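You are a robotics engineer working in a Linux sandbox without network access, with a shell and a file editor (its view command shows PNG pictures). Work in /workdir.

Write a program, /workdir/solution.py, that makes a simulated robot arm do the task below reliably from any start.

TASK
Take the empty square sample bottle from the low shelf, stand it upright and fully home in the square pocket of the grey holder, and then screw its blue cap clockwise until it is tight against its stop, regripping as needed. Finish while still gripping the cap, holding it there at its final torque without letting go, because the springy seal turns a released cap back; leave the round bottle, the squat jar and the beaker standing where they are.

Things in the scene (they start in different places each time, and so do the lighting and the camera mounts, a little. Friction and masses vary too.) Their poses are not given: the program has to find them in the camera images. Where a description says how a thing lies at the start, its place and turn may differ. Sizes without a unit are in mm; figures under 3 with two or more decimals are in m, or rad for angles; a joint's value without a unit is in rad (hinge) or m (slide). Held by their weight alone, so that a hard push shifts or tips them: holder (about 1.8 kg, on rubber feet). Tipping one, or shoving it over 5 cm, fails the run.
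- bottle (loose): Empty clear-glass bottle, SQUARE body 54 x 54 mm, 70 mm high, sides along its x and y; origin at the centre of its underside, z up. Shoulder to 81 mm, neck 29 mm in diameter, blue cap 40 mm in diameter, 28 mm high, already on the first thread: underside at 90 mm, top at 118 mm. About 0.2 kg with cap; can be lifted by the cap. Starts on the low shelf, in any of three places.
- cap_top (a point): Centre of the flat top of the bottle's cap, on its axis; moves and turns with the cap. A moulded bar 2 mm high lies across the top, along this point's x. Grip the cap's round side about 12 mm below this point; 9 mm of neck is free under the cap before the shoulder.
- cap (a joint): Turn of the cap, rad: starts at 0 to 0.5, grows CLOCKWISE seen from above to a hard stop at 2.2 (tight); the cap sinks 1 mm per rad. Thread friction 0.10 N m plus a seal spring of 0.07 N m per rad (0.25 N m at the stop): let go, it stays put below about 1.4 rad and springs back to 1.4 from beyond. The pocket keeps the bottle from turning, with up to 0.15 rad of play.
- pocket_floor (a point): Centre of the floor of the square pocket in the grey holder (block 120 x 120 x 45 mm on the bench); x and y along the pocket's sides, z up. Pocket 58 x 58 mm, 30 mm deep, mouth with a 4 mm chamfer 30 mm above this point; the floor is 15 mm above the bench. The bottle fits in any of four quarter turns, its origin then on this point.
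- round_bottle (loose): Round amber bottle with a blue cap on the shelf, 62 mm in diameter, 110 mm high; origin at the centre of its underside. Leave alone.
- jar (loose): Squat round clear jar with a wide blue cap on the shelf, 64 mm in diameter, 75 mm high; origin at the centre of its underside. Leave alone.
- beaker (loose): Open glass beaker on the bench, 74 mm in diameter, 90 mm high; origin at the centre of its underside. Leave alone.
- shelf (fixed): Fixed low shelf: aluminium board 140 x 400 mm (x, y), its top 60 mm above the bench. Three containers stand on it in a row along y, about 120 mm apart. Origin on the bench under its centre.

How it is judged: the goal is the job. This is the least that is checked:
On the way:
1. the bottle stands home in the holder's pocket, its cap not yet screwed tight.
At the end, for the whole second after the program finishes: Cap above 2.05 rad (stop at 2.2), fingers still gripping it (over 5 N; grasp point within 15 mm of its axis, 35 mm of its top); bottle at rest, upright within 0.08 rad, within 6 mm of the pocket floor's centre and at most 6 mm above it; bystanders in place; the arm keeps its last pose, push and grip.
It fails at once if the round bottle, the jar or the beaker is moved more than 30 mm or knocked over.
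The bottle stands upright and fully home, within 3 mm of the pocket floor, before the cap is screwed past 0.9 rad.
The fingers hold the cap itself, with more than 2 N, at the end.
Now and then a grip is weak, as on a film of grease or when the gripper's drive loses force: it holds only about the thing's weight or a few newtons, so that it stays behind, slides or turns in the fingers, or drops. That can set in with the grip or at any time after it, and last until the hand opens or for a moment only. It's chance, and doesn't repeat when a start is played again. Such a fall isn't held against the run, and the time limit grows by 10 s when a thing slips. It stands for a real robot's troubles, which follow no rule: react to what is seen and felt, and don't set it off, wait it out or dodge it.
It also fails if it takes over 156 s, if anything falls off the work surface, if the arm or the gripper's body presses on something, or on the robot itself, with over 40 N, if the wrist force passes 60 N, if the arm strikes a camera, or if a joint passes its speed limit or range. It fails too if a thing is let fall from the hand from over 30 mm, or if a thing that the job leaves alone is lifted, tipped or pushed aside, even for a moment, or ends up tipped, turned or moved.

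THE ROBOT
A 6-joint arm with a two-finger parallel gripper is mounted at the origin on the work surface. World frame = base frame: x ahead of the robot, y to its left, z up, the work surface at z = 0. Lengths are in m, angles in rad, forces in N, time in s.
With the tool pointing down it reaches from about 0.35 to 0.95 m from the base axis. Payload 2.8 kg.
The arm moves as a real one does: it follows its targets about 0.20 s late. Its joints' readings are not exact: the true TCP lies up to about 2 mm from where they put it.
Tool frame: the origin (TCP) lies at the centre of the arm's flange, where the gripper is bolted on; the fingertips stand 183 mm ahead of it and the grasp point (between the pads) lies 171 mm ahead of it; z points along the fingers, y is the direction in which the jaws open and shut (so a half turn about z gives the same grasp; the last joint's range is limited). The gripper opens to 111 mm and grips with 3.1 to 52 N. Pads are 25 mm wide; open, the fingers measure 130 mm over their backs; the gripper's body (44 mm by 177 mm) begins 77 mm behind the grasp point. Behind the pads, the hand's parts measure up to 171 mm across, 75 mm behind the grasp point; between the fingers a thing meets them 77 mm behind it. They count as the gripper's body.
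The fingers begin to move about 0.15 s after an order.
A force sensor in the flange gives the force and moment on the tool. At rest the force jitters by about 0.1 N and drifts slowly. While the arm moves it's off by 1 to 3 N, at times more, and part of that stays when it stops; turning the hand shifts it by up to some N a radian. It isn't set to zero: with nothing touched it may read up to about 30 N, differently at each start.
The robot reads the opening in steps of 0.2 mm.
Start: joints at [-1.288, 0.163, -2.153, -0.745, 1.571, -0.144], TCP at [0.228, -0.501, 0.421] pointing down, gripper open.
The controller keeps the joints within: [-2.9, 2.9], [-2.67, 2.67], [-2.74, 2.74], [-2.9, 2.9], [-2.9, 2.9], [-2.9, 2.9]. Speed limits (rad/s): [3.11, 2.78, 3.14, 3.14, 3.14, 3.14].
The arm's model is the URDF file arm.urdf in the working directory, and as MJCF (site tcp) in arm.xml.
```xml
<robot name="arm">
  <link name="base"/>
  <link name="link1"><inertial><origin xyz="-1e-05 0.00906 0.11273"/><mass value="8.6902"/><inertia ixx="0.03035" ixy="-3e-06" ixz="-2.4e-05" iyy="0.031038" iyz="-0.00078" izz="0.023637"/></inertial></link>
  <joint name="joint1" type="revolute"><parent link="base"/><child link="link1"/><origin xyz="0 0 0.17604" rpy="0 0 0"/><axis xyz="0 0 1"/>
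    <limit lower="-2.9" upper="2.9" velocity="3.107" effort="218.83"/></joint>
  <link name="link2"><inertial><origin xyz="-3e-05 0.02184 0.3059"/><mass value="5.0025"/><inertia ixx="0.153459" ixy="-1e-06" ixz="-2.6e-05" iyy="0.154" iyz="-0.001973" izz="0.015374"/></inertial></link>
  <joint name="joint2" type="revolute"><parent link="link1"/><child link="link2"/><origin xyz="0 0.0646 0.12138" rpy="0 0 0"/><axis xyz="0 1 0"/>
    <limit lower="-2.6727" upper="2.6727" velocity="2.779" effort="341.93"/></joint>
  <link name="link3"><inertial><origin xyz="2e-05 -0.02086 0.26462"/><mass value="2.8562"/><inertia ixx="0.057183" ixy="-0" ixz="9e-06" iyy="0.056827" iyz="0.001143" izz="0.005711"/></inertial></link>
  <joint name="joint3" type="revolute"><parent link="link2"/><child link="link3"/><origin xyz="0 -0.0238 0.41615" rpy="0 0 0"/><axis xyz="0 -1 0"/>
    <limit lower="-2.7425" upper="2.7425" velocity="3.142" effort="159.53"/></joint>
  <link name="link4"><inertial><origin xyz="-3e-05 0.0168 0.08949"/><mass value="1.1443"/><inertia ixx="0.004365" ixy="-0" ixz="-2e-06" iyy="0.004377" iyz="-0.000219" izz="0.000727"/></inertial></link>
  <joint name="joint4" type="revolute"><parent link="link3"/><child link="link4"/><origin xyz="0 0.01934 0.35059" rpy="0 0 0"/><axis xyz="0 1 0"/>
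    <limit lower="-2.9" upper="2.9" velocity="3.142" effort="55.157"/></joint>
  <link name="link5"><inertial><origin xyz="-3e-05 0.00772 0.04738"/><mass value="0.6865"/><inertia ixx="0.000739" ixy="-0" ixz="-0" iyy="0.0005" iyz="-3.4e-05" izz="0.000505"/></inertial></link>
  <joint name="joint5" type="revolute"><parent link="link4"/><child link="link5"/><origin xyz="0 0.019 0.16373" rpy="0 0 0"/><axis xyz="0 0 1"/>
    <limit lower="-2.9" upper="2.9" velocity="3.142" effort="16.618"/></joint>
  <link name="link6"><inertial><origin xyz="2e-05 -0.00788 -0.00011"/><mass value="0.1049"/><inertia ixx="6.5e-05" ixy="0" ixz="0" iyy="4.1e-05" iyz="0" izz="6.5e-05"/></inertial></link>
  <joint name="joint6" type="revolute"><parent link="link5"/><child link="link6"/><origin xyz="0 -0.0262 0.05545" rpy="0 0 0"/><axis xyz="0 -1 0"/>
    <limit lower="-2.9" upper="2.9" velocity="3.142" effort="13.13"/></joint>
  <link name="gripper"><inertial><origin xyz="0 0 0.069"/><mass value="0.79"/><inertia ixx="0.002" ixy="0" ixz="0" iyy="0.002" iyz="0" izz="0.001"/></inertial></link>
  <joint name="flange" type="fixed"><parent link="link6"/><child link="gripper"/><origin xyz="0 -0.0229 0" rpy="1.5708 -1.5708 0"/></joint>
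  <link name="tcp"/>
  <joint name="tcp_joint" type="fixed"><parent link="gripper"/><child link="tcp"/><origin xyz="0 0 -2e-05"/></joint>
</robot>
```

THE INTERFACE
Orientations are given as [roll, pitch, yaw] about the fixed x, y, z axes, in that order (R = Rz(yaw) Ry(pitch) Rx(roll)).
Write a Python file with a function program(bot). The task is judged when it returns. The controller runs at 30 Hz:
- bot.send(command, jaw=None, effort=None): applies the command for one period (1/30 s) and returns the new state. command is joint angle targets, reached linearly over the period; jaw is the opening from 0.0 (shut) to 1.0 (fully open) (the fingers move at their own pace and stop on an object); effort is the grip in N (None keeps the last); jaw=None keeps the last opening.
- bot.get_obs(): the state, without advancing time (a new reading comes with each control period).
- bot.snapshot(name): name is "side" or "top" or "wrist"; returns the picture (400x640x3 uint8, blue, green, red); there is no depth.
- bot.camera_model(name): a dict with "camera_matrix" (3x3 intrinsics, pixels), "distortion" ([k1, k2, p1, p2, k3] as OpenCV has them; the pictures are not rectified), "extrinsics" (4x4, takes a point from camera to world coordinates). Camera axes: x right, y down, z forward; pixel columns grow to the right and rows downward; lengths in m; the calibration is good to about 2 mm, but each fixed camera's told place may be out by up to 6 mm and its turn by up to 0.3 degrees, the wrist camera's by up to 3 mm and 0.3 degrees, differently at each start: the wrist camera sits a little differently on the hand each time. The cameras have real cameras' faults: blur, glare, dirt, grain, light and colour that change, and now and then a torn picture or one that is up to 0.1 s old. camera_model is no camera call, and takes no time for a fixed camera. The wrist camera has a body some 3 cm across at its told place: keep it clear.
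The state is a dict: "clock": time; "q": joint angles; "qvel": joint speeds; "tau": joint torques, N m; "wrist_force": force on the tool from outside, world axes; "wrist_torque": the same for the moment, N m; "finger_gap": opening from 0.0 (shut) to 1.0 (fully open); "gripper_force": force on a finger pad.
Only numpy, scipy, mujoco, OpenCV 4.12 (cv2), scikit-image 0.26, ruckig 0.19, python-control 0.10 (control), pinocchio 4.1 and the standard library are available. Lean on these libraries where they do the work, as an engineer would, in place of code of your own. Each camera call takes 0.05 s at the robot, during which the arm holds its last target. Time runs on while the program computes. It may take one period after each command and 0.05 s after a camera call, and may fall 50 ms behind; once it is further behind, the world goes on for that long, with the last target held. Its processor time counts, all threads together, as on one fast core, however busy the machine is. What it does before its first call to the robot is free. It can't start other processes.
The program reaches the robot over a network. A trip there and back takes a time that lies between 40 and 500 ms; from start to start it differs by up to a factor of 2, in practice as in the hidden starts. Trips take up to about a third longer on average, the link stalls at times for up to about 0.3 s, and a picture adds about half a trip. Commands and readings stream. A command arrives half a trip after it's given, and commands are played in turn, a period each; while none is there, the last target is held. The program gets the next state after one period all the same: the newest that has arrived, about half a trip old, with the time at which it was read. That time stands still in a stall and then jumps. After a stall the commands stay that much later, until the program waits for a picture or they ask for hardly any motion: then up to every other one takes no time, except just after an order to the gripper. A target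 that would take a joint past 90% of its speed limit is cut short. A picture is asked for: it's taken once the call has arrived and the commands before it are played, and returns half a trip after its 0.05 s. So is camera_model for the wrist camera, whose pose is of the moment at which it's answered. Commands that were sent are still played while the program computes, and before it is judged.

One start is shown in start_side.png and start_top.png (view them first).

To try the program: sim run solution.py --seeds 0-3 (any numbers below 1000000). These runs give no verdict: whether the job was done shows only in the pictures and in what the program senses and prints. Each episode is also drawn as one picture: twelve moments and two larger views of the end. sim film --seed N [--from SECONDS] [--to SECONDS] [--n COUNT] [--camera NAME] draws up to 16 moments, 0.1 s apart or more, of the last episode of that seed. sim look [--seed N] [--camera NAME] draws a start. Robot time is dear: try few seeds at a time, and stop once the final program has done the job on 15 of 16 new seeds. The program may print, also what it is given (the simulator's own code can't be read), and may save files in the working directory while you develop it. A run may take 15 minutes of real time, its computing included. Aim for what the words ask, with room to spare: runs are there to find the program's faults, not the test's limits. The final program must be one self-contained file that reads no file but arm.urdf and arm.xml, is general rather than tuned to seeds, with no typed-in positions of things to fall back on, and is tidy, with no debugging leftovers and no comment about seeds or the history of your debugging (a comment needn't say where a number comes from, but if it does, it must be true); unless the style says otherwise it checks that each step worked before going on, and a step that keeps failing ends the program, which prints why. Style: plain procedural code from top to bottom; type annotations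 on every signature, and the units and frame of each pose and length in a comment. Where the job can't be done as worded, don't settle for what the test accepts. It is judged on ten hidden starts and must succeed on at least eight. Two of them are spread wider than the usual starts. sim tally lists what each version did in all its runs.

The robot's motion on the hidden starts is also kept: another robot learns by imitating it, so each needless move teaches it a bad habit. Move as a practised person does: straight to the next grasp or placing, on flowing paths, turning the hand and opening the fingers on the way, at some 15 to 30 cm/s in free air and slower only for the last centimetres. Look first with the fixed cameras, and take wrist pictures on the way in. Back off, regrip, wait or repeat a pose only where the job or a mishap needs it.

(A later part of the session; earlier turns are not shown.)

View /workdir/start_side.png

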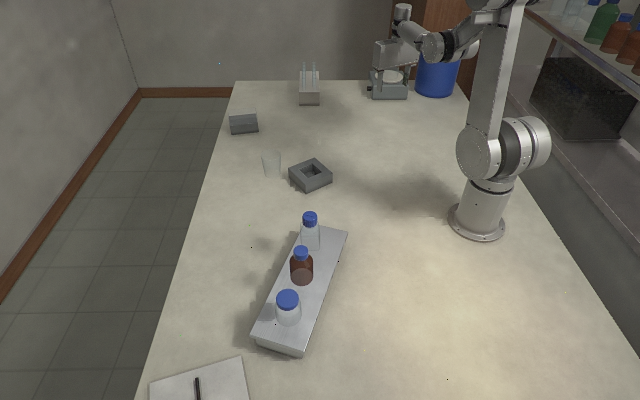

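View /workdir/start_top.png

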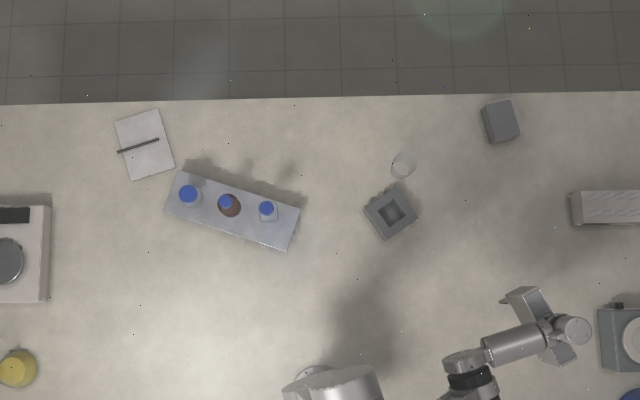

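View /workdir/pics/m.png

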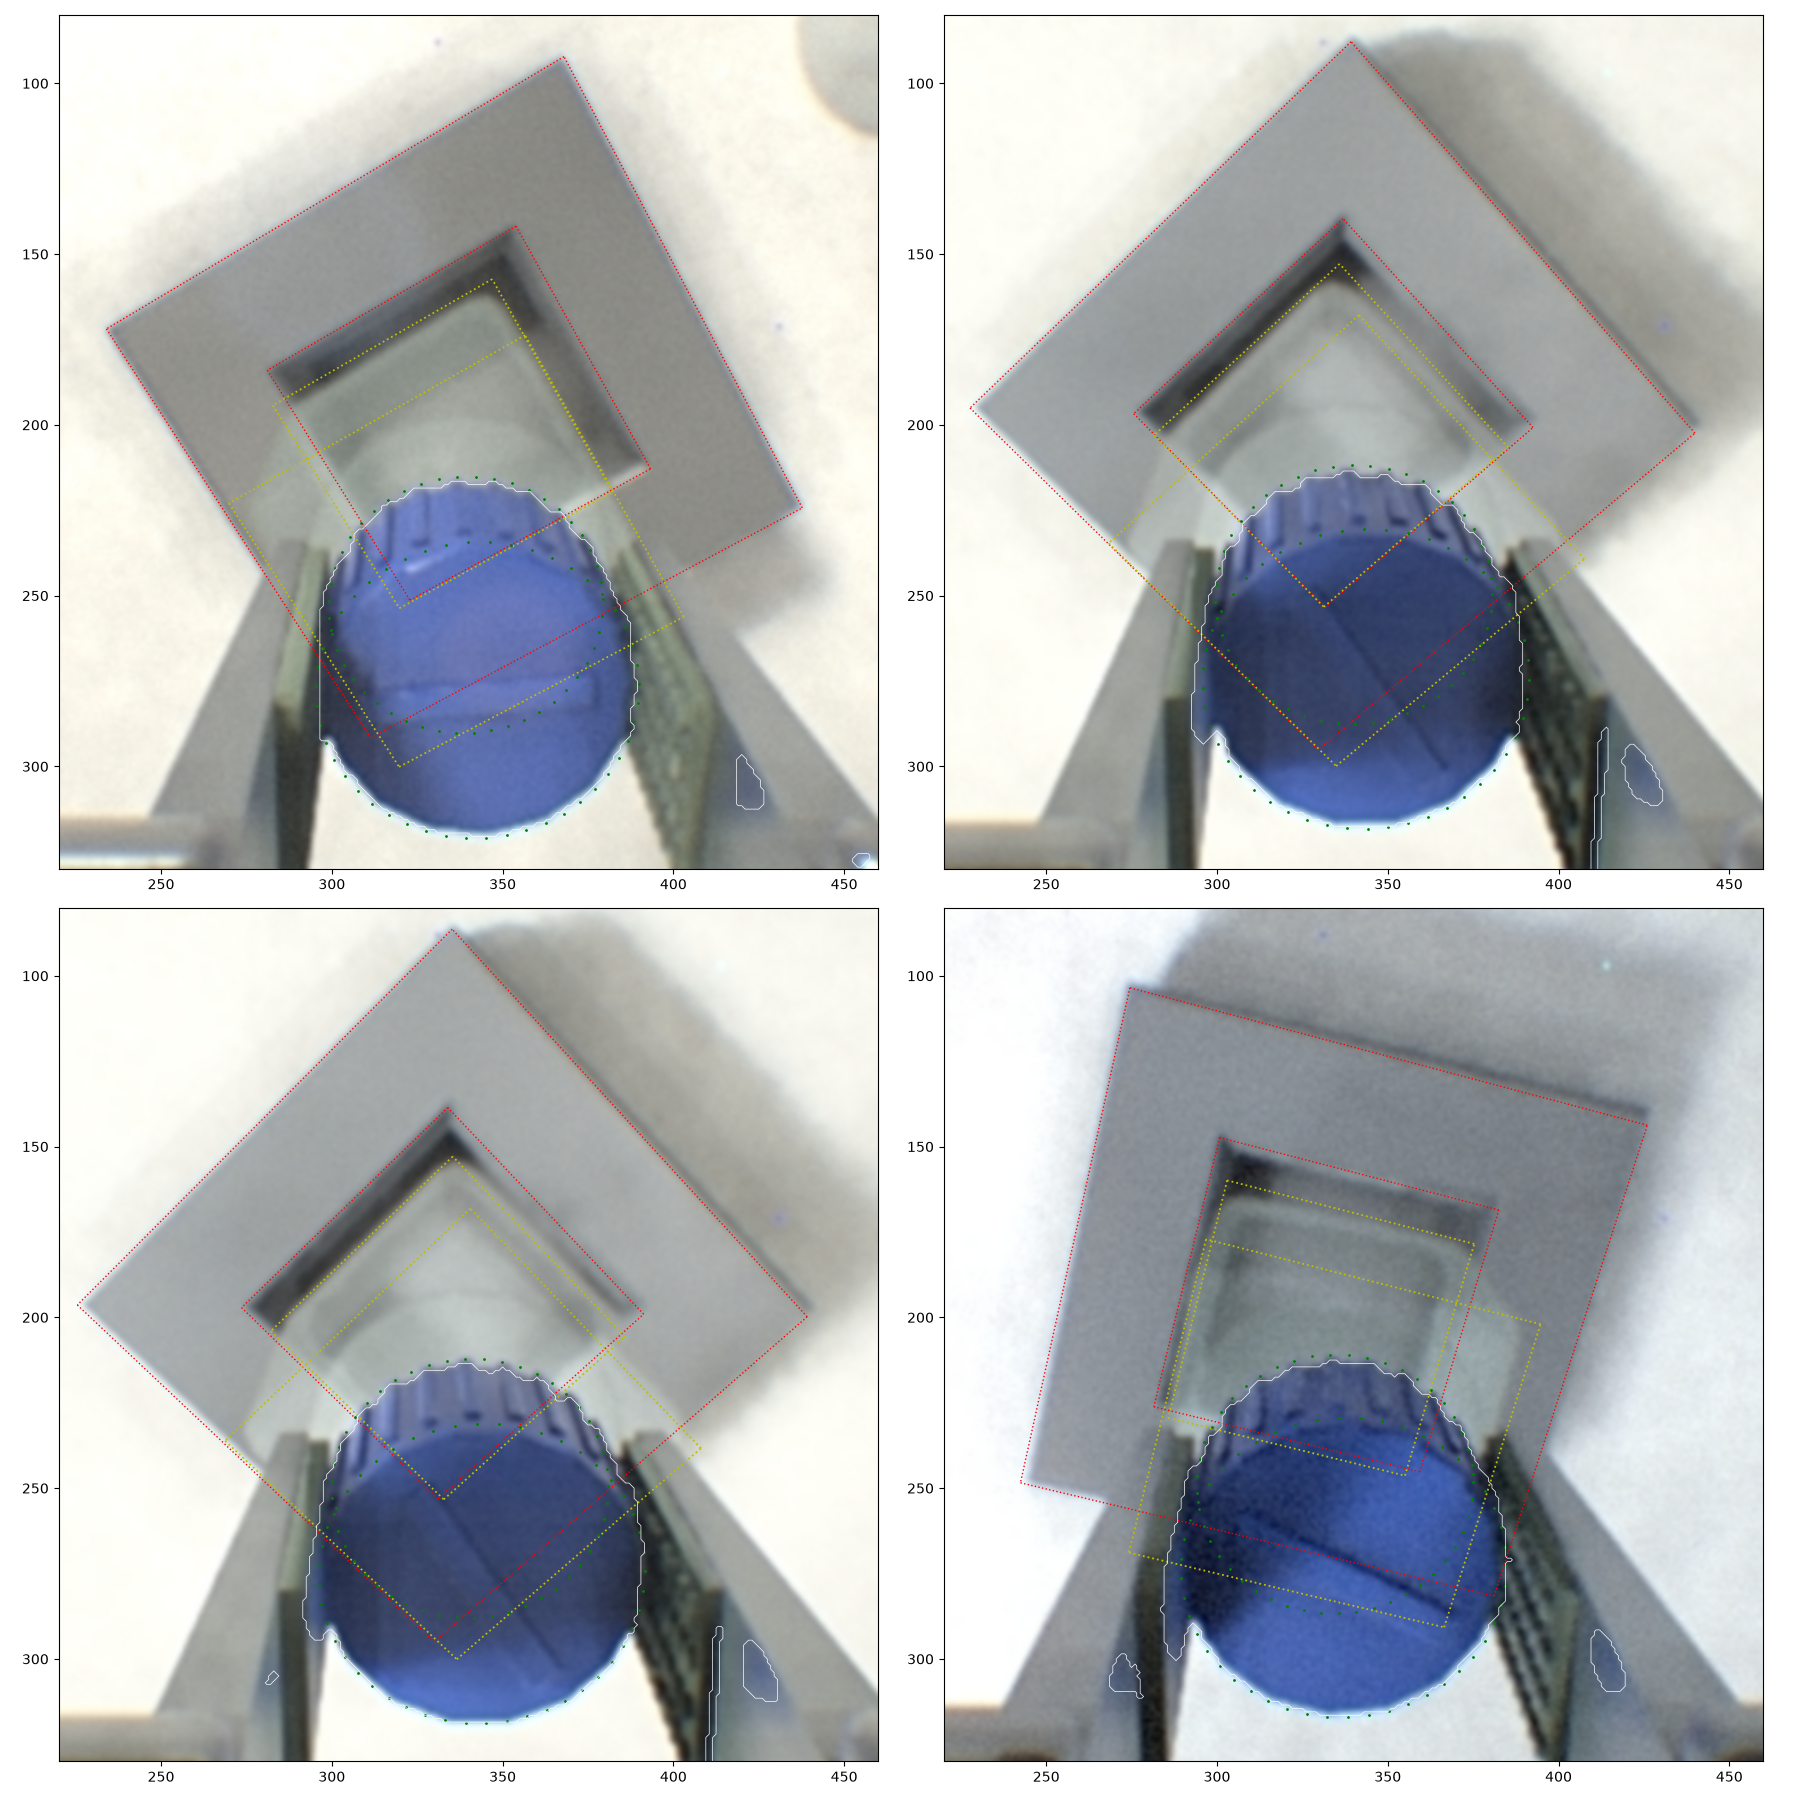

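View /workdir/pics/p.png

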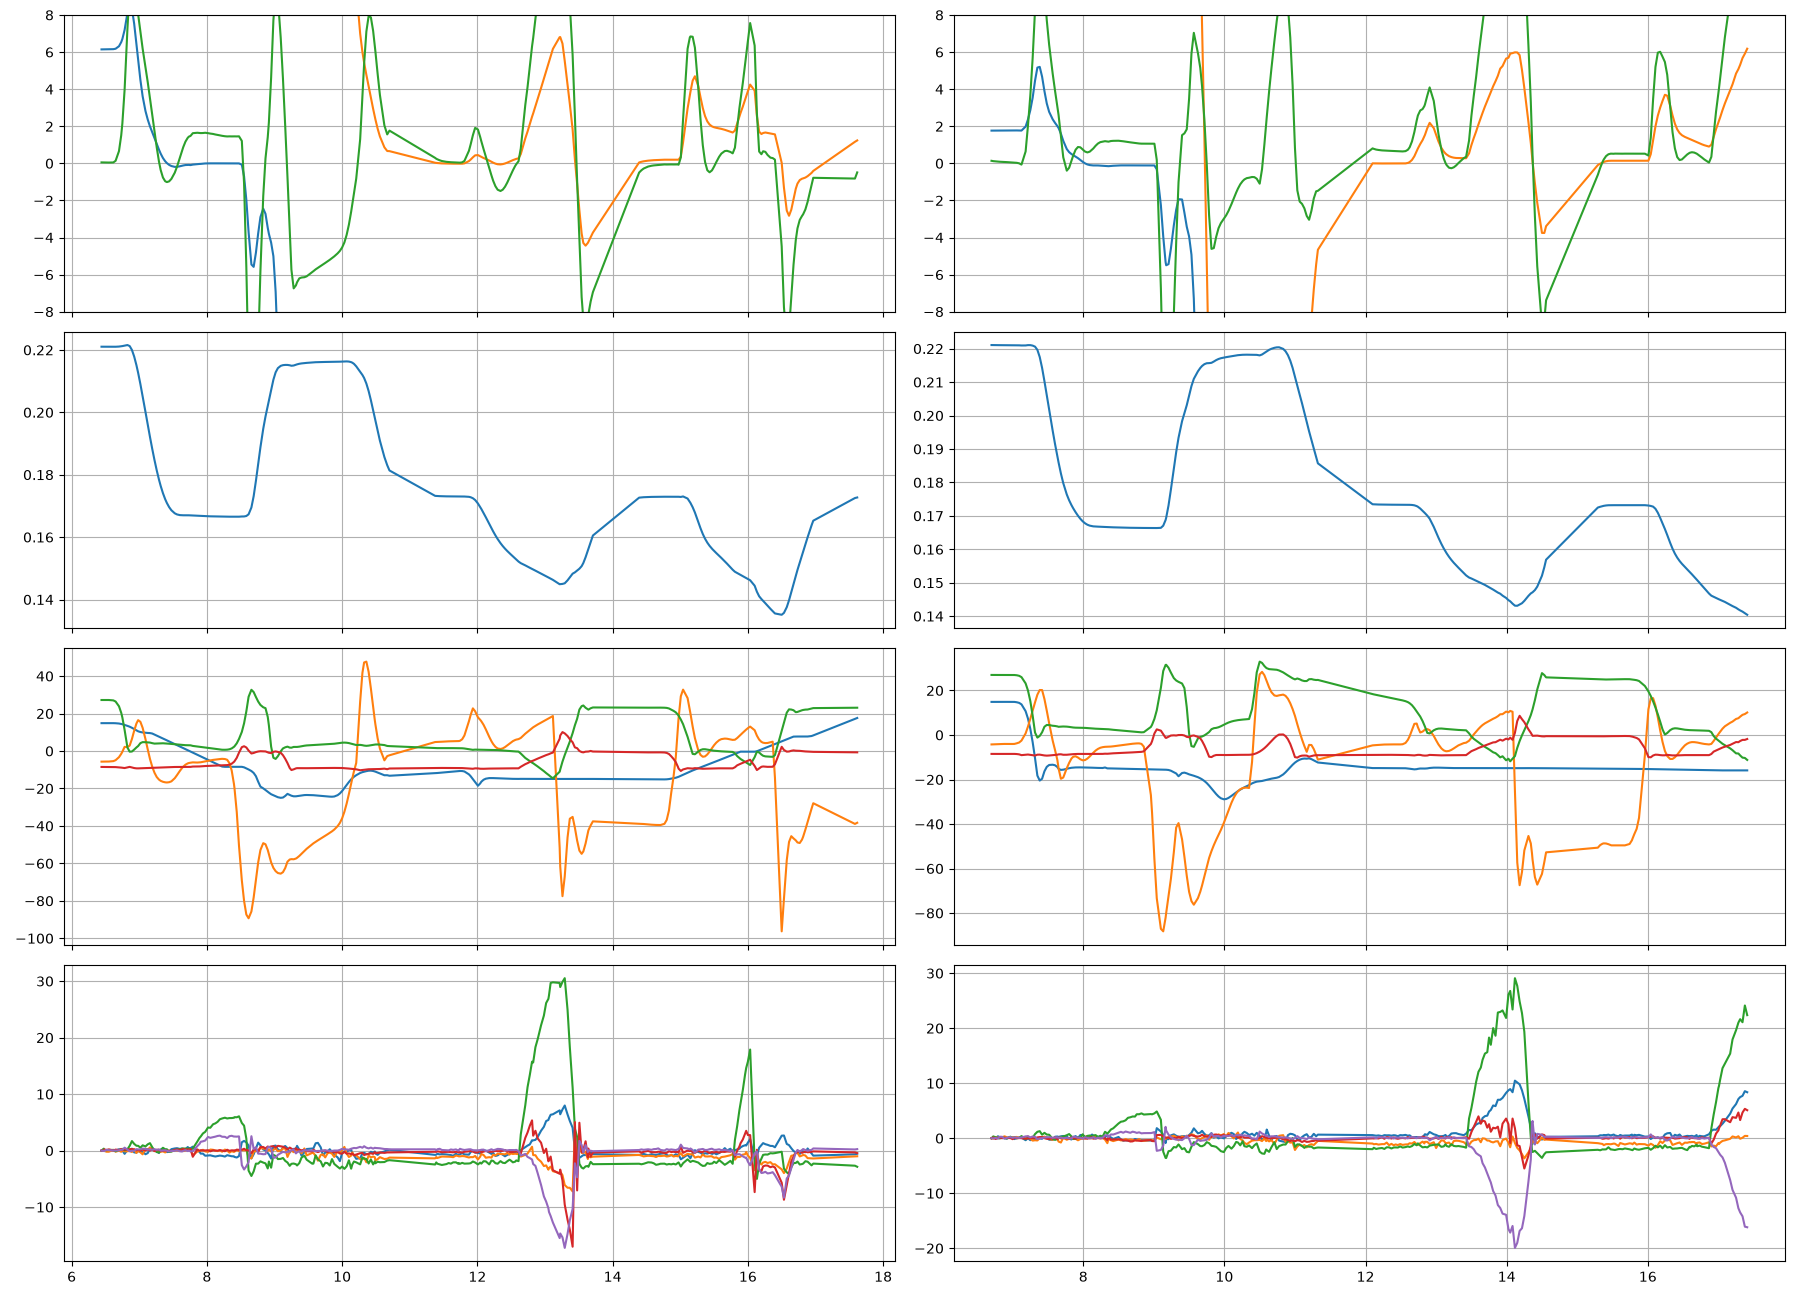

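```bash
cd /workdir; cat > dev/t6.py <<'E'
from load import *
fs=sorted(glob.glob('data/run_*'))
np.set_printoptions(precision=1)
for i,k in((1,1),(1,2),(1,3),(2,1),(0,1)):
    D,V=load(fs[i]);v=V[k];h=fit_holder(v,D['holder'],.02)[0];s0=v['st'];R=pin.rpy.rpyToMatrix(0,0,h[2]);print('run',i,k,'holder yaw',h[2],'hand',v['hand'][3],(v['hand'][:3]-np.r_[h[:2],.121])@R*1e3)
    L=[s for q,s in D['log'] if s0['clock']<s['clock']<s0['clock']+2.8];F0=np.mean([s['wrist_force'] for s in L[:8]],0);T0=np.mean([s['wrist_torque'] for s in L[:8]],0);n=0
    for s in L:
        b=(transform(tool_frame(s['q']),np.array([0,0,.277]))-np.r_[h[:2],.015])@R
        if not .018<b[2]<.034:continue
        n+=1
        if n>22:break
        if n%2:continue
        F=(s['wrist_force']-F0)@R;T=(s['wrist_torque']-T0)@R
        print('  ',s['clock'],b*1e3,F,np.array([-.277*F[0]-T[1],T[0]-.277*F[1]])/F[2]*1e3 if F[2]>3 else '',round(T[2],2))
E
python3 dev/t6.py
```

```text
run 1 1 holder yaw 0.9846975511965976 hand 0.2363724967852808 [ 0.3  0.8 52.5]
   12.4917 [-1.1  0.7 33.5] [ 0.8 -0.   0.6]  -0.01
   12.5583 [-1.2  0.5 32.2] [0.7 0.  0.4]  -0.0
   12.6083 [-1.2  0.4 31.2] [ 0.7 -0.1  0.5]  -0.01
   12.7083 [-1.2 -1.1 30. ] [ 1.1 -0.9 10.4] [-4.5 30.4] -0.01
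   12.775 [-1.3 -2.1 29.2] [ 2.  -0.8 15.7] [-6.  22.6] -0.04
   12.825 [-1.3 -2.9 28.6] [ 1.7 -1.9 17.9] [-5.  26.1] -0.02
   12.8917 [-1.4 -4.  27.9] [ 1.5 -2.7 22.1] [ 0.8 24.7] -0.01
   12.9833 [-1.5 -5.5 26.9] [ 1.4 -5.  26.3] [ 2.  25.6] 0.05
   13.05 [-1.5 -6.5 26.1] [ 1.5 -6.3 29.2] [ 0.3 27.2] 0.08
   13.0583 [-1.5 -6.7 26. ] [ 1.9 -6.4 29.8] [-1.8 26. ] 0.08
   13.1167 [-1.6 -7.6 25.3] [ 1.9 -7.3 32.1] [-2.3 24. ] 0.08
run 1 2 holder yaw 0.9971975511965976 hand 0.22106852744280242 [-1.3  1.6 51.3]
   15.575 [-1.5 -0.5 33. ] [-0.3 -0.5  0.6]  0.01
   15.6583 [-1.5 -0.4 31.2] [ 0.5 -1.  -0.2]  -0.01
   15.7417 [-1.5 -0.3 29.3] [ 0.7 -0.8  0.5]  0.01
   15.8083 [-1.5 -0.4 27.9] [-0.1 -1.1  4.2] [ 3.2 38.8] 0.01
   15.875 [-1.5 -1.5 27.1] [ 0.4 -1.   9.5] [ 1.4 27.3] -0.03
   15.925 [-1.6 -2.2 26.4] [ 1.  -1.2 13. ] [-2.3 26.1] -0.0
   15.975 [-1.6 -3.  25.9] [ 1.4 -1.  16.9] [-0.7 21.3] -0.01
   16.0333 [-1.7 -3.8 25.2] [ 1.2 -2.5 20.2] [ 3.4 30.7] -0.02
   16.1333 [-1.6 -1.5 21.5] [ 0.2  0.3 -2.7]  -0.01
   16.2 [-1.5 -0.2 19.2] [-0.4 -2.3  0.9]  -0.03
   16.6083 [-1.   5.5 18.8] [ 0.  -2.  -1.9]  -0.0
run 1 3 holder yaw 0.9846975511965976 hand 0.21674950252038497 [-1.3 -0.  50.9]
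   18.75 [-0.7  0.1 32.5] [ 0.1 -0.1  0.6]  0.0
   18.8 [-0.7  0.1 31.7] [0.5 0.1 0.5]  0.0
   18.8667 [-0.7 -0.  30.5] [ 0.4 -0.3  0.7]  -0.01
   18.925 [-0.7 -0.  29.3] [ 0.3 -0.6  0.8]  -0.01
   18.9833 [-0.7  0.  28. ] [ 0.1 -0.6  0.5]  -0.0
   19.05 [-0.7  0.2 26.4] [ 0.2 -0.8  0.8]  -0.0
   19.1167 [-0.7  0.2 24.8] [ 0.4 -0.3  1.2]  -0.0
   19.2167 [-0.7  0.3 22.5] [0.7 0.1 1. ]  -0.0
   19.2833 [-0.7  0.3 21.1] [0.2 0.2 0.6]  0.0
   19.325 [-0.7  0.3 20.2] [ 0.2 -0.1  0.4]  -0.0
   19.4167 [-0.7  0.3 18.1] [ 0.2 -0.2  0.7]  -0.0
run 2 1 holder yaw 1.2777469389957472 hand -0.03859859048474438 [ 1.   0.3 52.9]
   13.3917 [-0.6  0.3 31.9] [0.3 0.1 0.2]  0.01
   13.4667 [-0.7 -0.1 30.6] [ 0.1 -1.   5.4] [-0.4 22.7] -0.01
   13.5333 [-1.  -1.2 29.9] [ 1.1 -1.2  9.6] [-5.7 19.9] -0.0
   13.6 [-1.2 -2.2 29.3] [ 1.6 -1.8 13.9] [ 2.3 23.1] -0.03
   13.6583 [-1.4 -3.  28.7] [ 1.9 -2.7 16.1] [-5.6 24.9] -0.01
   13.725 [-1.6 -3.9 28. ] [ 1.7 -3.3 17.5] [-5. 19.] 0.01
   13.775 [-1.8 -4.5 27.4] [ 1.7 -4.3 18.8] [-7.3 23.7] 0.02
   13.8417 [-2.  -5.3 26.5] [ 2.  -5.  20.5] [-4.  20.4] 0.02
   13.9083 [-2.2 -6.1 25.7] [ 1.5 -6.3 24.8] [-1.3 21.4] 0.03
   13.9917 [-2.4 -6.9 24.5] [ 3.2 -7.1 23.7] [-5.9 30.9] -0.02
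   14.05 [-2.5 -7.2 23.5] [ 1.9 -8.2 28.6] [-3.8 21. ] 0.08
run 0 1 holder yaw 1.3711466328953217 hand 0.8453499680951937 [ 1.3  4.1 52.8]
   14.4083 [-0.2 -1.1 31.8] [ 0.2 -0.2  0.1]  -0.01
   14.475 [-0.3 -1.7 30.6] [ 0.2  0.  -0.2]  0.0
   14.5417 [-0.5 -2.2 29.5] [ 0.1  0.6 -0.3]  0.0
   14.6 [-0.6 -2.5 28.4] [0.6 0.1 0. ]  0.01
   14.6667 [-0.7 -2.8 27.4] [ 1.  -0.2  0.3]  0.02
   14.7083 [-0.7 -3.1 26.9] [ 0.8 -0.1 -0.2]  0.01
   14.7167 [-0.7 -3.2 26.8] [ 0.6 -0.3 -0.3]  0.0
   14.7833 [-0.8 -3.2 25.7] [0.5 0.4 0.1]  0.01
   14.9417 [-0.3 -1.5 21.2] [-0.1  0.1 -0.3]  0.01
   15.0083 [-0.2 -1.1 19.5] [0.3 0.3 0.1]  0.01
```

```bash
cd /workdir; cat > dev/t7.py <<'E'
from load import *
np.set_printoptions(precision=2)
def lean_map(view,cap,yaw,T):
    view = {**view, "gradient": view["gradient"].copy()}
    hidden = cv2.convexHull(project(view, cap + 1.15 * (cap_rims(cap) - cap)).astype(np.int32))
    cv2.fillConvexPoly(view["gradient"], hidden, (0, 0))
    base=cap[2]-CAP_MIDDLE;pose = np.array([[cap[0], cap[1], yaw]])
    sides = np.concatenate([square_edges(pose, BODY_HALF, z)[0] for z in (base, base + BODY_TOP)])
    corners = (0.94 * sides + 0.06 * sides[:, ::-1]).reshape(-1, 3)
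    order = cv2.convexHull(project(view, corners).astype(np.float32), returnPoints=False)[:, 0]
    outline = np.stack([corners[order], corners[np.roll(order, 1)]], axis=1)
    lengths = np.linalg.norm(np.diff(project(view, outline), axis=1)[:, 0], axis=1)
    a=np.linspace(-.008,.008,49);S=np.stack(np.meshgrid(a,a,[0],indexing='ij'),-1).reshape(-1,3)
    W=np.cross(S@T[:3,:3].T,[0,0,1])/CAP_MIDDLE
    E=outline+np.cross(W[:,None,None],outline-cap)
    sc=edge_contrast(view,E,3*view['grain']+.01).mean(2)@lengths/lengths.sum()
    return sc.reshape(49,49),S[sc.argmax()]*1e3,S[sc.argmin()]*1e3
Ds=[pickle.load(open(f,'rb')) for f in sorted(glob.glob('data/col*'))]
f,ax=plt.subplots(4,6,figsize=(19,12))
for D,th,aa in zip((Ds[0],Ds[2],Ds[3]),(.28,.47,.265),ax):
    for k,a in zip(('hover','hover3','grip','lift','over'),aa):
        m,im,st,_=D[k];v=make_view(m,im);T=tool_frame(st['q'])
        if k=='hover':sh=fit_mount(v,T,.111)[0]
        v['extrinsics']=v['extrinsics'].copy();v['extrinsics'][:3,3]+=T[:3,:3]@sh
        hp=hand_pose(st['q']);c=fit_cap(v,np.r_[hp[:2],.164] if 'hov' in k else hp[:3],0.03);cc=at_height(v,c[0],.164 if 'hov' in k else hp[2]-.002)
        M,mx,mn=lean_map(v,cc,fit_bar(v,cc)[0]+th,T);a.imshow(M,extent=(-8,8,-8,8),origin='lower',vmin=-.4,vmax=.4,cmap='RdBu_r');a.set_title(k);a.grid()
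        print(k,(cc-hp[:3])@T[:3,:3]*1e3,mn if k=='over' else mx)
for i,fn in enumerate(sorted(glob.glob('data/run_*'))):
    D,V=load(fn)
    for k in(0,1):
        v=V[k];hp=v['hand'];c=fit_cap(v,np.r_[hp[:2],.164],.03);cc=at_height(v,c[0],hp[2]-.002 if k else .164)
        M,mx,mn=lean_map(v,cc,fit_bar(v,cc)[0]+(.46,.18,.27)[i],v['T']);a=ax[3,2*i+k];a.imshow(M,extent=(-8,8,-8,8),origin='lower',vmin=-.4,vmax=.4,cmap='RdBu_r');a.grid();print(i,k,mn if k else mx)
plt.tight_layout();plt.savefig('pics/p.png',dpi=80)
E
python3 dev/t7.py
```

View /workdir/pics/p.png

```text
hover [-1.99  9.29 71.46] [-0.67 -0.33  0.  ]
hover3 [ 4.95  0.11 41.63] [ 0.   -0.67  0.  ]
grip [ 3.18 -0.47  2.  ] [-1.33 -0.67  0.  ]
lift [ 2.93 -0.58  1.99] [-1.67 -1.    0.  ]
over [ 3.37 -0.65  2.01] [-1.67  0.    0.  ]
hover [-9.55 -3.28 71.57] [-0.33  0.67  0.  ]
hover3 [ 5.26 -0.03 41.43] [0.67 0.67 0.  ]
grip [ 3.14 -0.38  2.  ] [-1.    0.33  0.  ]
lift [ 3.23 -0.39  1.99] [-1.67  0.67  0.  ]
over [ 3.38 -0.44  2.  ] [-2.67 -1.    0.  ]
hover [-1.64 -5.35 71.33] [-0.33 -0.33  0.  ]
hover3 [ 3.13 -1.43 42.29] [ 0.   -0.33  0.  ]
grip [ 2.01 -0.14  2.  ] [-1.  0.  0.]
lift [ 0.16 -0.16  2.  ] [0.67 0.   0.  ]
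over [ 2.12 -0.2   2.  ] [-2.   -0.33  0.  ]
0 0 [-0.67  0.67  0.  ]
0 1 [-2.    0.67  0.  ]
1 0 [0. 0. 0.]
1 1 [-2.33  0.33  0.  ]
2 0 [-0.67 -1.    0.  ]
2 1 [-1.33 -0.33  0.  ]
```

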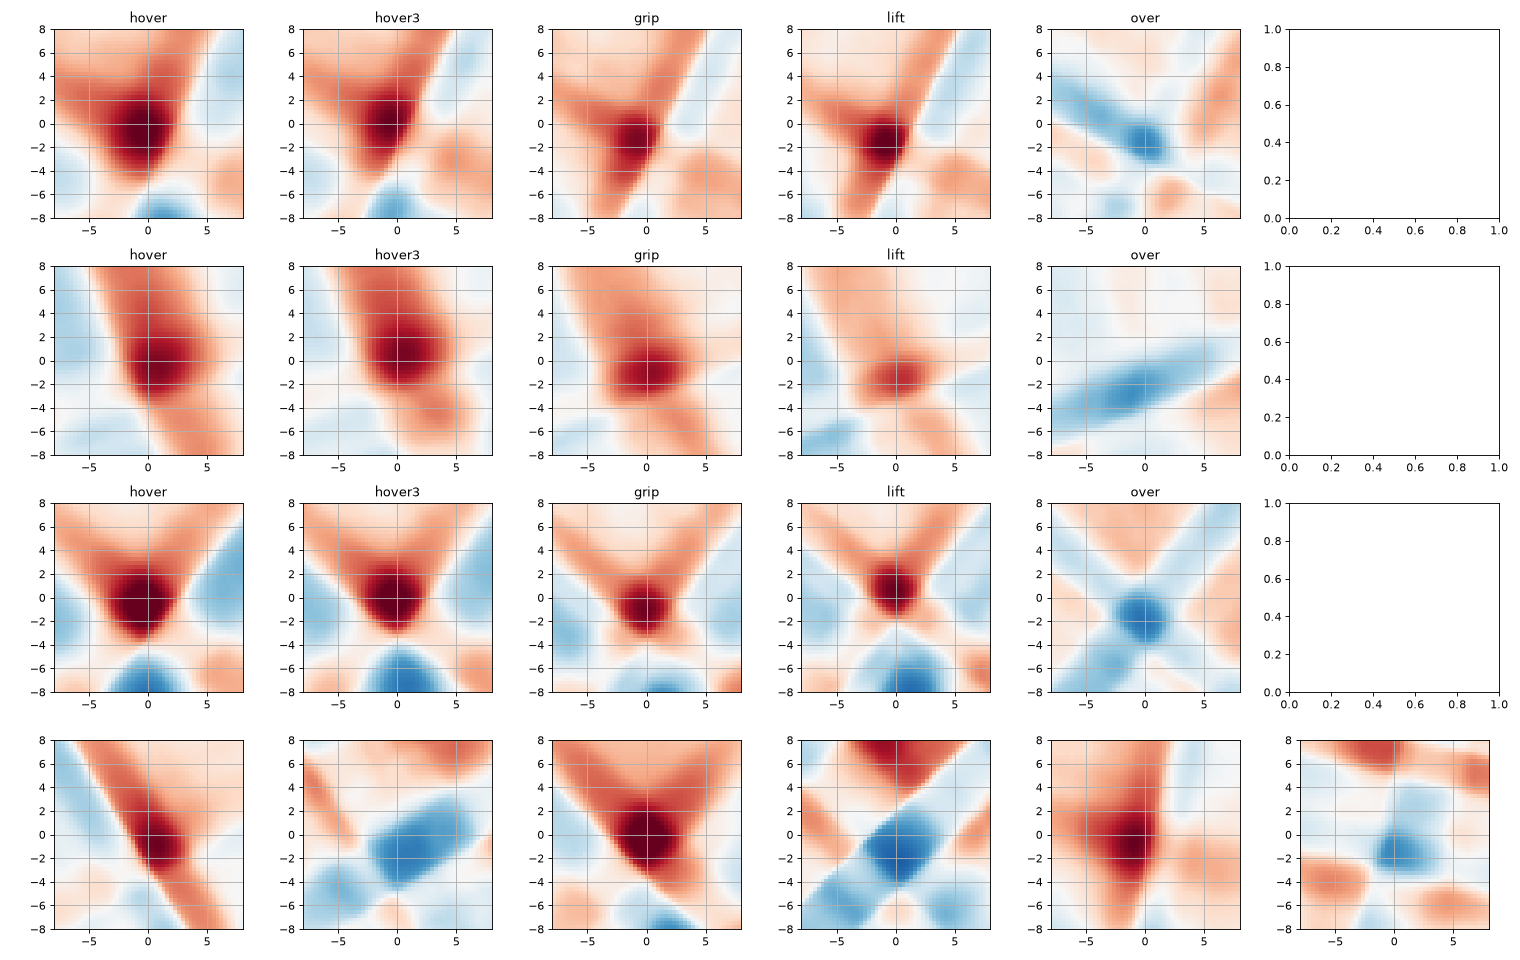

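```bash
cd /workdir; python3 - <<'E'
s=open('dev/head.py').read()
s=s[:s.index("def body_scores")]+'''def without(view: View, *solids: Array) -> View:
    """A view with no edges where these convex solids (points in m, world frame) are seen."""
    gradient = view["gradient"].copy()
    for solid in solids:
        cv2.fillConvexPoly(gradient, cv2.convexHull(project(view, solid).astype(np.int32)), (0, 0))
    return {**view, "gradient": gradient}


def body_outline(view: View, cap: Array, yaw: float) -> tuple[Array, Array]:
    """The edges (m, world frame) that bound the glass body under a cap, and each one's share."""
    pose, base = np.array([[cap[0], cap[1], yaw]]), cap[2] - CAP_MIDDLE
    sides = np.concatenate([square_edges(pose, BODY_HALF, z)[0] for z in (base, base + BODY_TOP)])
    corners = (0.94 * sides + 0.06 * sides[:, ::-1]).reshape(-1, 3)  # rounded off
    order = cv2.convexHull(project(view, corners).astype(np.float32), returnPoints=False)[:, 0]
    outline = np.stack([corners[order], corners[np.roll(order, 1)]], axis=1)
    lengths = np.linalg.norm(np.diff(project(view, outline), axis=1)[:, 0], axis=1)
    return outline, lengths / lengths.sum()


def fit_turn(view: View, cap: Array, bar: float) -> tuple[float, float]:
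    """How far (rad) the loose cap's bar stands clockwise of the glass body, and how clearly."""
    view = without(view, cap_rims(cap, 1.15))
    turns = np.linspace(-0.1, 0.6, 36)
    shifts = 0.0008 * np.array([[x, y, 0] for x in (-1, 0, 1) for y in (-1, 0, 1)])
    scores = []
    for turn in turns:
        outline, shares = body_outline(view, cap, bar + turn)
        contrast = edge_contrast(view, outline + shifts[:, None, None], 3 * view["grain"])
        scores.append(np.abs(contrast.mean(axis=2) @ shares).max())
    smooth = ndimage.gaussian_filter1d(scores, 1.5, mode="nearest")
    return float(turns[smooth.argmax()]), float(np.ptp(smooth))


def fit_lean(view: View, cap: Array, yaw: float, tool: Array) -> Array:
    """How far (m, world axes) the base of the held bottle hangs beside its cap.
    The glass shows light against the dark pocket, and the pads let it swing along tool x."""
    outline, shares = body_outline(view, cap, yaw)

    def score(leans: Array) -> Array:
        tilts = np.cross(leans @ tool[:3, :2].T, [0, 0, 1]) / CAP_MIDDLE
        edges = outline + np.cross(tilts[:, None, None], outline - cap)
        unusual = np.linalg.norm((leans - USUAL_LEAN) * [1, 4], axis=1)
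        return -edge_contrast(view, edges, 3 * view["grain"] + 0.01).mean(axis=2) @ shares - 10 * unusual

    lean, _ = grid_search(score, USUAL_LEAN, np.array([0.012, 0.001]), (49, 3))
    print("DBG lean", lean * 1e3, _)
    return tool[:3, :2] @ lean
'''
s=s.replace('''def cap_rims(centre: Array) -> Array:''','''def cap_rims(centre: Array, scale: float = 1.0) -> Array:''').replace("return centre + np.r_[ring","return centre + scale * np.r_[ring")
s=s.replace("    return best[:3], quality","    centre = at_height(view, np.r_[best[:2], HOLDER_TOP + best[3]], HOLDER_TOP)\n    return np.r_[centre[:2], best[2]], quality")
s=s.replace('''0.5 * cv2.dilate(cv2.blur(view["blue"], (3, 3)), np.ones((9, 9)))''','''0.5 * cv2.dilate(cv2.blur(view["blue"], (5, 5)), np.ones((25, 25)))
    patch = cv2.morphologyEx(patch, cv2.MORPH_OPEN, np.ones((3, 3)))''')
a=s.index("def at_height");b=s.index("def fit_bar");ah=s[a:b];s=s[:a]+s[b:];s=s.replace("def sample(",ah+"def sample(")
a=s.index("CARRY_GRIP");b=s.index("CLEAR_GAP")
s=s[:a]+'''GRIP = 22.0  # N; the cap slips in the pads before the wrist or the holder is overloaded
USUAL_LEAN = np.array([-0.002, 0.0])  # m, tool x and y: where a held bottle's base is seen from its cap
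'''+s[b:]
s=s.replace("FREE_SPEED =",'''# Corners of a solid around the +y finger when it is on the cap: m, tool frame.
FINGER_SOLID = np.array([[x, y, z] for x in (-0.014, 0.014) for y, z in
                         ((0.018, 0.185), (0.030, 0.185), (0.018, 0.1), (0.046, 0.1))])
FREE_SPEED =''',1)
open('dev/head.py','w').write(s)

t=open('dev/tail.py').read()
t=t.replace('''def order_jaws(arm: Arm, gap: float, effort: float | None = None)''','''def order_jaws(arm: Arm, gap: float, effort: float = GRIP)''').replace("CARRY_GRIP","GRIP")
a=t.index("def inspect_bottle");b=t.index("def grasp")
t=t[:a]+'''def go_above(arm: Arm, place: Array, yaw: float) -> None:
    """Sweep over the containers, round the robot's base, to look at [x, y] (m, world frame)."""
    hover = np.r_[place, SHELF_TOP + GRIP_HEIGHT + HOVER, yaw]
    halfway = (arm["pose"] + raised(hover, 0.03)) / 2
    halfway[:2] *= max(1.0, min(0.45, np.hypot(*place)) / np.hypot(*halfway[:2]))
    move(arm, [halfway, raised(hover, 0.03), hover])


def standing_on(cap: Array, holder: Array) -> float:
    """The height (m) of what the bottle stands on, from a rough place of its cap (world frame)."""
    off_pocket = np.linalg.norm(cap[:2] - holder[:2])
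    floors = ((POCKET_FLOOR, HOLDER_TOP) if off_pocket < 0.015 else
              (HOLDER_TOP,) if off_pocket < 0.075 else (0.0, SHELF_TOP))
    return min(floors, key=lambda floor: abs(floor + CAP_MIDDLE - cap[2]))


def inspect_bottle(arm: Arm, guess: Array, holder: Array) -> tuple[Array, float, float]:
    """From above the bottle: its cap's centre (m, world frame), the heading of the cap's bar
    (rad, world frame) and the cap's turn (rad)."""
    best_score, best = -1.0, None
    for attempt in range(3):
        if attempt:  # another angle takes glare or dirt off the bottle
            move(arm, [arm["pose"] + [0, 0.02, 0, 0.3]])
        view = wrist_view(arm)
        found = fit_cap(view, guess, 0.04)
        print("DBG cap", found, arm["mount"][:3, 3], arm["calibrated"])
        if found is None:
            continue
        centre, misfit = found
        cap = at_height(view, centre, standing_on(centre, holder) + CAP_MIDDLE)
        bar, clearness = fit_bar(view, cap)
        if misfit > 2.5 or abs(cap[2] - centre[2]) > 0.02 or clearness < 4:
            continue
        turn, score = fit_turn(view, cap, bar)
        print("DBG body", cap, bar, clearness, turn, score)
        if score > best_score:
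            best_score, best = score, (cap, bar, turn)
        if score > 0.12:
            break
    if best is None:
        raise RuntimeError("the wrist camera does not show the square bottle standing upright")
    return best


'''+t[b:]
t=t[:t.index("def lower_until_touch")]+'''def wrench(arm: Arm) -> Array:
    """The wrist's reading: force (N) and moment (N m) in world axes."""
    return np.r_[arm["state"]["wrist_force"], arm["state"]["wrist_torque"]]


def lower_until_touch(arm: Arm, entry: Array, home: Array, free: Array) -> float | None:
    """Lower the bottle through the pocket's mouth with the hand over `entry` and on to `home`
    (hand poses). Gives how far (m) above home it met something, or None if it slipped.
    `free` is the wrench with nothing touched."""
    pushes = [0.0]

    def touched() -> bool:
        pushes.append(wrench(arm)[2] - free[2])
        near = hand_pose(arm["state"]["q"])[2] < home[2] + 0.002
        return min(pushes[-2:]) > (3.5 if near else 10.0) or not has_cap(arm)

    def speed_at(heights: Array) -> Array:
        return np.interp(heights - home[2], [0.0005, 0.007, 0.034, 0.05], [0.003, 0.02, 0.02, 0.05])

    rise = arm["pose"][2] - home[2]
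    corners = [raised(entry, 0.7 * rise + 0.01), raised(entry, 0.028), raised(entry, 0.018),
               raised(home, 0.004), raised(home, -0.008)]
    if not move(arm, corners, speed_at, touched) or not has_cap(arm):
        return None
    return float(hand_pose(arm["state"]["q"])[2] - home[2])


def ease_off(arm: Arm, pose: Array, free: Array) -> Array:
    """Back up to a hand pose; gives the level unit vector (world axes) away from what was hit."""
    loads = []
    for target in [*np.linspace(arm["pose"], pose, 5)[1:], *[pose] * 45]:
        step(arm, target)
        loads.append(wrench(arm) - free)
        if len(loads) > 4 and loads[-1][2] < 3.0:
            break
    force, moment = np.split(np.mean(loads, axis=0), 2)
    about_base = moment - np.cross([0, 0, -GRASP_REACH - GRIP_HEIGHT], force)
    away = np.cross(about_base, [0, 0, 1])
    return away / (np.linalg.norm(away) + 1e-9)


def aim(arm: Arm, turn: float, holder: Array) -> tuple[Array, Array, Array, float] | None:
    """Look at the held bottle over the pocket. Gives the hand poses that put its base and its cap
    on the pocket's axis, the pocket's [x, y, yaw] and the heading that the bottle's x axis will
    have (m and rad, world frame); None if the picture is no good."""
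    view = wrist_view(arm)
    tool, hand = tool_frame(arm["state"]["q"]), hand_pose(arm["state"]["q"])
    expected = hand[:3] + [0, 0, CAP_MIDDLE - GRIP_HEIGHT]
    found = fit_cap(view, expected, 0.025)
    if found is None or not has_cap(arm):
        return None
    centre, misfit = found
    slid = misfit < 2.0 and abs(centre[2] - expected[2]) > 0.005
    cap = centre if slid else at_height(view, centre, expected[2])
    body_yaw = fit_bar(view, cap)[0] + turn
    view = without(view, cap_rims(cap, 1.15), transform(tool, FINGER_SOLID),
                   transform(tool, FINGER_SOLID * [1, -1, 1]))
    pocket, score = fit_holder(view, holder, 0.02)
    print("DBG over", centre - expected, misfit, pocket - holder, score)
    if score < 0.25:
        return None
    skew = wrap(pocket[2] - body_yaw, QUARTER)
    spin = pin.rpy.rpyToMatrix(0.0, 0.0, skew)
    home = np.r_[np.r_[pocket[:2], POCKET_FLOOR + CAP_MIDDLE] - spin @ (cap - hand[:3]),
                 arm["pose"][3] + skew]
    entry = home - np.r_[spin @ fit_lean(view, cap, body_yaw, tool), 0]
    return entry, home, pocket, body_yaw + skew


def insert(arm: Arm, turn: float, holder: Array) -> tuple[Array, float, Array] | None:
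    """From just above the pocket, seat the bottle. Gives the pocket's [x, y, yaw], the heading of
    the bottle's x axis (m and rad, world frame) and the free wrench; None if the bottle slipped."""
    looking_height = arm["pose"][2]
    for twist in (0.0, 0.0, 0.0, 0.12, -0.12):  # rad, in case the glass's yaw was misread
        aimed = aim(arm, turn + twist, holder)
        if not has_cap(arm):
            return None
        if aimed is None:
            continue
        entry, home, holder, body_yaw = aimed
        free = wrench(arm)
        for _ in range(3):
            short = lower_until_touch(arm, entry, home, free)
            print("DBG short", short)
            if short is None:
                return None
            if short < 0.008:
                step(arm, raised(home, short))  # takes back the push that the link's delay added
                return holder, body_yaw, free
            print("The bottle caught in the pocket's mouth: shifting it off that edge.")
            away = ease_off(arm, raised(entry, max(short + 0.004, 0.033)), free)
            print("DBG away", away)
            entry = entry + np.r_[0.002 * away, 0]
        move(arm, [raised(arm["pose"], looking_height - arm["pose"][2])])
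    raise RuntimeError("the bottle does not go into the pocket")


def find_again(arm: Arm, neighbours: Array) -> Array:
    """After a slip, look down from above where it was felt; the cap's place (m, world frame)."""
    lookout = np.r_[hand_pose(arm["state"]["q"])[:2], 0.32, arm["pose"][3]]
    order_jaws(arm, CLEAR_GAP)
    hold(arm, 1.5, lambda: not has_cap(arm))
    move(arm, [raised(arm["pose"], lookout[2] - arm["pose"][2]), lookout])
    for _ in range(3):
        view = wrist_view(arm)
        for place, height in zip(neighbours, (0.100, 0.068)):  # m, their caps above the shelf
            known = project(view, cap_rims(np.r_[place, SHELF_TOP + height], 1.8))
            cv2.fillConvexPoly(view["blue"], cv2.convexHull(known.astype(np.int32)), 0)
        found = fit_cap(view, np.r_[lookout[:2], CAP_MIDDLE], 0.3)
        if found is not None:
            return found[0]
        move(arm, [arm["pose"] + [0, 0, 0.03, 0.4]])
    raise RuntimeError("the bottle slipped and cannot be found again")


def screw(arm: Arm, axis: Array, turn: float, free: Array) -> None:
    """Turn the cap, now at `turn` (rad), clockwise about the upright axis at [x, y] (m, world
    frame), following the thread down, until its stop is felt or the grip gives way."""
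    start, lever = arm["pose"], np.r_[arm["pose"][:2] - axis, 0.0]
    expected = CAP_STOP + POCKET_PLAY - turn
    most = min(expected + 0.3, MODEL.upperPositionLimit[5] - 0.05 - arm["joints"][5])
    travel, rate, torques, give = 0.0, 0.0, [], np.zeros(3)
    while travel < most and has_cap(arm):
        rate = min(rate + 2.5 * PERIOD, float(np.clip(3.0 * (expected - travel), 0.1, 1.1)))
        travel += rate * PERIOD
        turned = wrap(start[3] - hand_pose(arm["state"]["q"])[3], 2 * np.pi)
        load = wrench(arm)[:3] - pin.rpy.rpyToMatrix(0.0, 0.0, -turned) @ free[:3] - [0, 0, PUSH]
        load -= np.clip(load, [-7, -7, -2], [7, 7, 2])  # N that the sensor's drift may explain
        give += np.clip(8e-5 * load, -0.002, 0.002) * PERIOD
        place = np.r_[axis, start[2] - THREAD_PITCH * travel] + give
        step(arm, np.r_[place + pin.rpy.rpyToMatrix(0.0, 0.0, -travel) @ lever, start[3] - travel])
        torques.append(wrench(arm)[5] - free[5])
        thread = 0.10 + 0.07 * (turn + turned)  # N m of friction and seal
        if np.mean(torques[-3:]) > thread + (0.17 if turned > expected - 0.15 else 0.35):
            break
        if turned > 0.5 and max(torques[-10:]) < 0.5 * thread:
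            break
    print("DBG screw", travel, expected, torques[-1:], give)


def read_turn(arm: Arm, body_yaw: float) -> float:
    """How far (rad) the cap's bar stands clockwise of the pocket's side at this heading."""
    for _ in range(3):
        view = wrist_view(arm)
        hand = hand_pose(arm["state"]["q"])
        found = fit_cap(view, hand[:3], 0.025)
        if found is not None:
            bar, clearness = fit_bar(view, at_height(view, found[0], POCKET_FLOOR + CAP_MIDDLE))
            print("DBG final", found[0] - hand[:3], found[0][2], found[1], (body_yaw - bar) % np.pi, clearness)
            if clearness > 4:
                return CAP_STOP / 2 + wrap(body_yaw - bar - CAP_STOP / 2, np.pi)
    raise RuntimeError("the wrist camera does not show the cap's bar")


def tighten(arm: Arm, holder: Array, body_yaw: float, turn: float, free: Array) -> None:
    """Screw the cap until it is both seen and felt to be at its stop, regripping if it slips."""
    for attempt in range(1, 5):
        screw(arm, holder[:2], turn, free)
        turn = read_turn(arm, body_yaw)
        torque = wrench(arm)[5] - free[5]
        if turn > CAP_STOP - 0.03 and torque > 0.3 and has_cap(arm):
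            print(f"The cap is tight, held at {torque:.2f} N m.")
            return
        print(f"The cap is at {turn:.2f} rad with {torque:.2f} N m: regripping.")
        order_jaws(arm, CLEAR_GAP)
        hold(arm, 1.5, lambda: not has_cap(arm))
        back = max(0.0, arm["joints"][5] + CAP_STOP - min(turn, 1.2) - 2.4)  # rad, for joint range
        move(arm, [np.r_[holder[:2], POCKET_FLOOR + GRIP_HEIGHT - 0.001, arm["pose"][3] + back]])
        turn = read_turn(arm, body_yaw)
        free = wrench(arm)
        if not close_on_cap(arm, GRIP + 4 * attempt):
            raise RuntimeError("the fingers do not close on the cap")
    raise RuntimeError("the cap does not come tight")


def do_job(bot: Any) -> None:
    """Find, fetch and seat the bottle, again if it slips, and then tighten its cap."""
    arm = connect(bot)
    place, neighbours, holder = survey(bot)
    guess = np.r_[place, SHELF_TOP + CAP_MIDDLE]  # m, world frame: the cap's centre
    for attempt in range(4):
        if attempt:
            print("The bottle slipped: looking for it.")
            guess = find_again(arm, neighbours)
        go_above(arm, guess[:2], screwing_yaw(holder))
        cap, bar, turn = inspect_bottle(arm, guess, holder)
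        if not attempt:  # what the fixed cameras were off by here, they are off by nearby too
            holder[:2] += cap[:2] - place
            neighbours += cap[:2] - place
        free = wrench(arm)
        if not grasp(arm, cap):
            continue
        if standing_on(cap, holder) == POCKET_FLOOR:
            seated = holder, bar + turn + wrap(holder[2] - bar - turn, QUARTER), free
        elif carry(arm, bar + turn, holder, neighbours):
            seated = insert(arm, turn, holder)
        else:
            continue
        if seated is not None:
            holder, body_yaw, free = seated
            print("The bottle is home in the pocket.")
            tighten(arm, holder, body_yaw, turn, free)
            return
    raise RuntimeError("the bottle keeps slipping out of the fingers")


def program(bot: Any) -> None:
    """Do the job, or print why it could not be done."""
    cv2.setNumThreads(1)
    try:
        do_job(bot)
    except RuntimeError as reason:
        print(f"Stopped: {reason}.")
'''
open('dev/tail.py','w').write(t)
s=open('dev/head.py').read().replace("CLEAR_GAP =","PUSH = 6.0  # N that keep the bottle on the pocket's floor while its cap is turned\nCLEAR_GAP =");open('dev/head.py','w').write(s)
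E
cat > dev/t8.py <<'E'
from load import *
np.set_printoptions(precision=1)
for fn in sorted(glob.glob('data/run_*')):
    D,V=load(fn)
    for k,v in enumerate(V[:4]):
        hp=v['hand'];e=np.r_[hp[:2],hp[2]-.002 if k else .164];c=fit_cap(v,e,.03);print(k,(c[0]-e)@v['T'][:3,:3]*1e3,round(c[1],2),'F tool',v['st']['wrist_force']@v['T'][:3,:3],v['st']['wrist_force'])
E
python3 dev/t8.py
```

```text
0 [-14.8  -1.7   9.5] 1.1 F tool [-0.9  0.3  9.5] [-0.8 -0.5 -9.5]
1 [-1.3 -0.3  2.5] 0.5 F tool [-1.1 -1.2 11.3] [ -1.6   0.  -11.3]
2 [-1.8 -0.3  3.4] 0.41 F tool [3.4 0.3 2.3] [ 1.3 -3.1 -2.3]
0 [-9.7  0.8  9.1] 2.08 F tool [-4.  -3.5 11.6] [ -4.3   3.1 -11.6]
1 [-0.3 -0.4  3. ] 1.04 F tool [-4.3 -3.4 13.6] [ -5.    2.3 -13.7]
2 [-0.2 -0.5  1.3] 1.1 F tool [-4.2 -3.9 13.8] [ -5.    2.9 -13.8]
3 [ 0.2 -0.5  0.8] 1.07 F tool [-4.1 -2.9 14. ] [ -4.7   1.9 -14. ]
0 [-4.5  9.8  8.7] 1.81 F tool [2.4 0.8 2.8] [ 2.5 -0.4 -2.8]
1 [-1.2 -0.3  3.5] 1.67 F tool [2.7 1.4 4.7] [ 2.6 -1.5 -4.7]
2 [-0.6 -0.3  0.8] 1.68 F tool [2.8 1.5 4.9] [ 2.7 -1.7 -4.9]
3 [ 0.6  0.2 -2.4] 1.93 F tool [2.7 1.4 4.9] [ 2.7 -1.5 -4.9]
```

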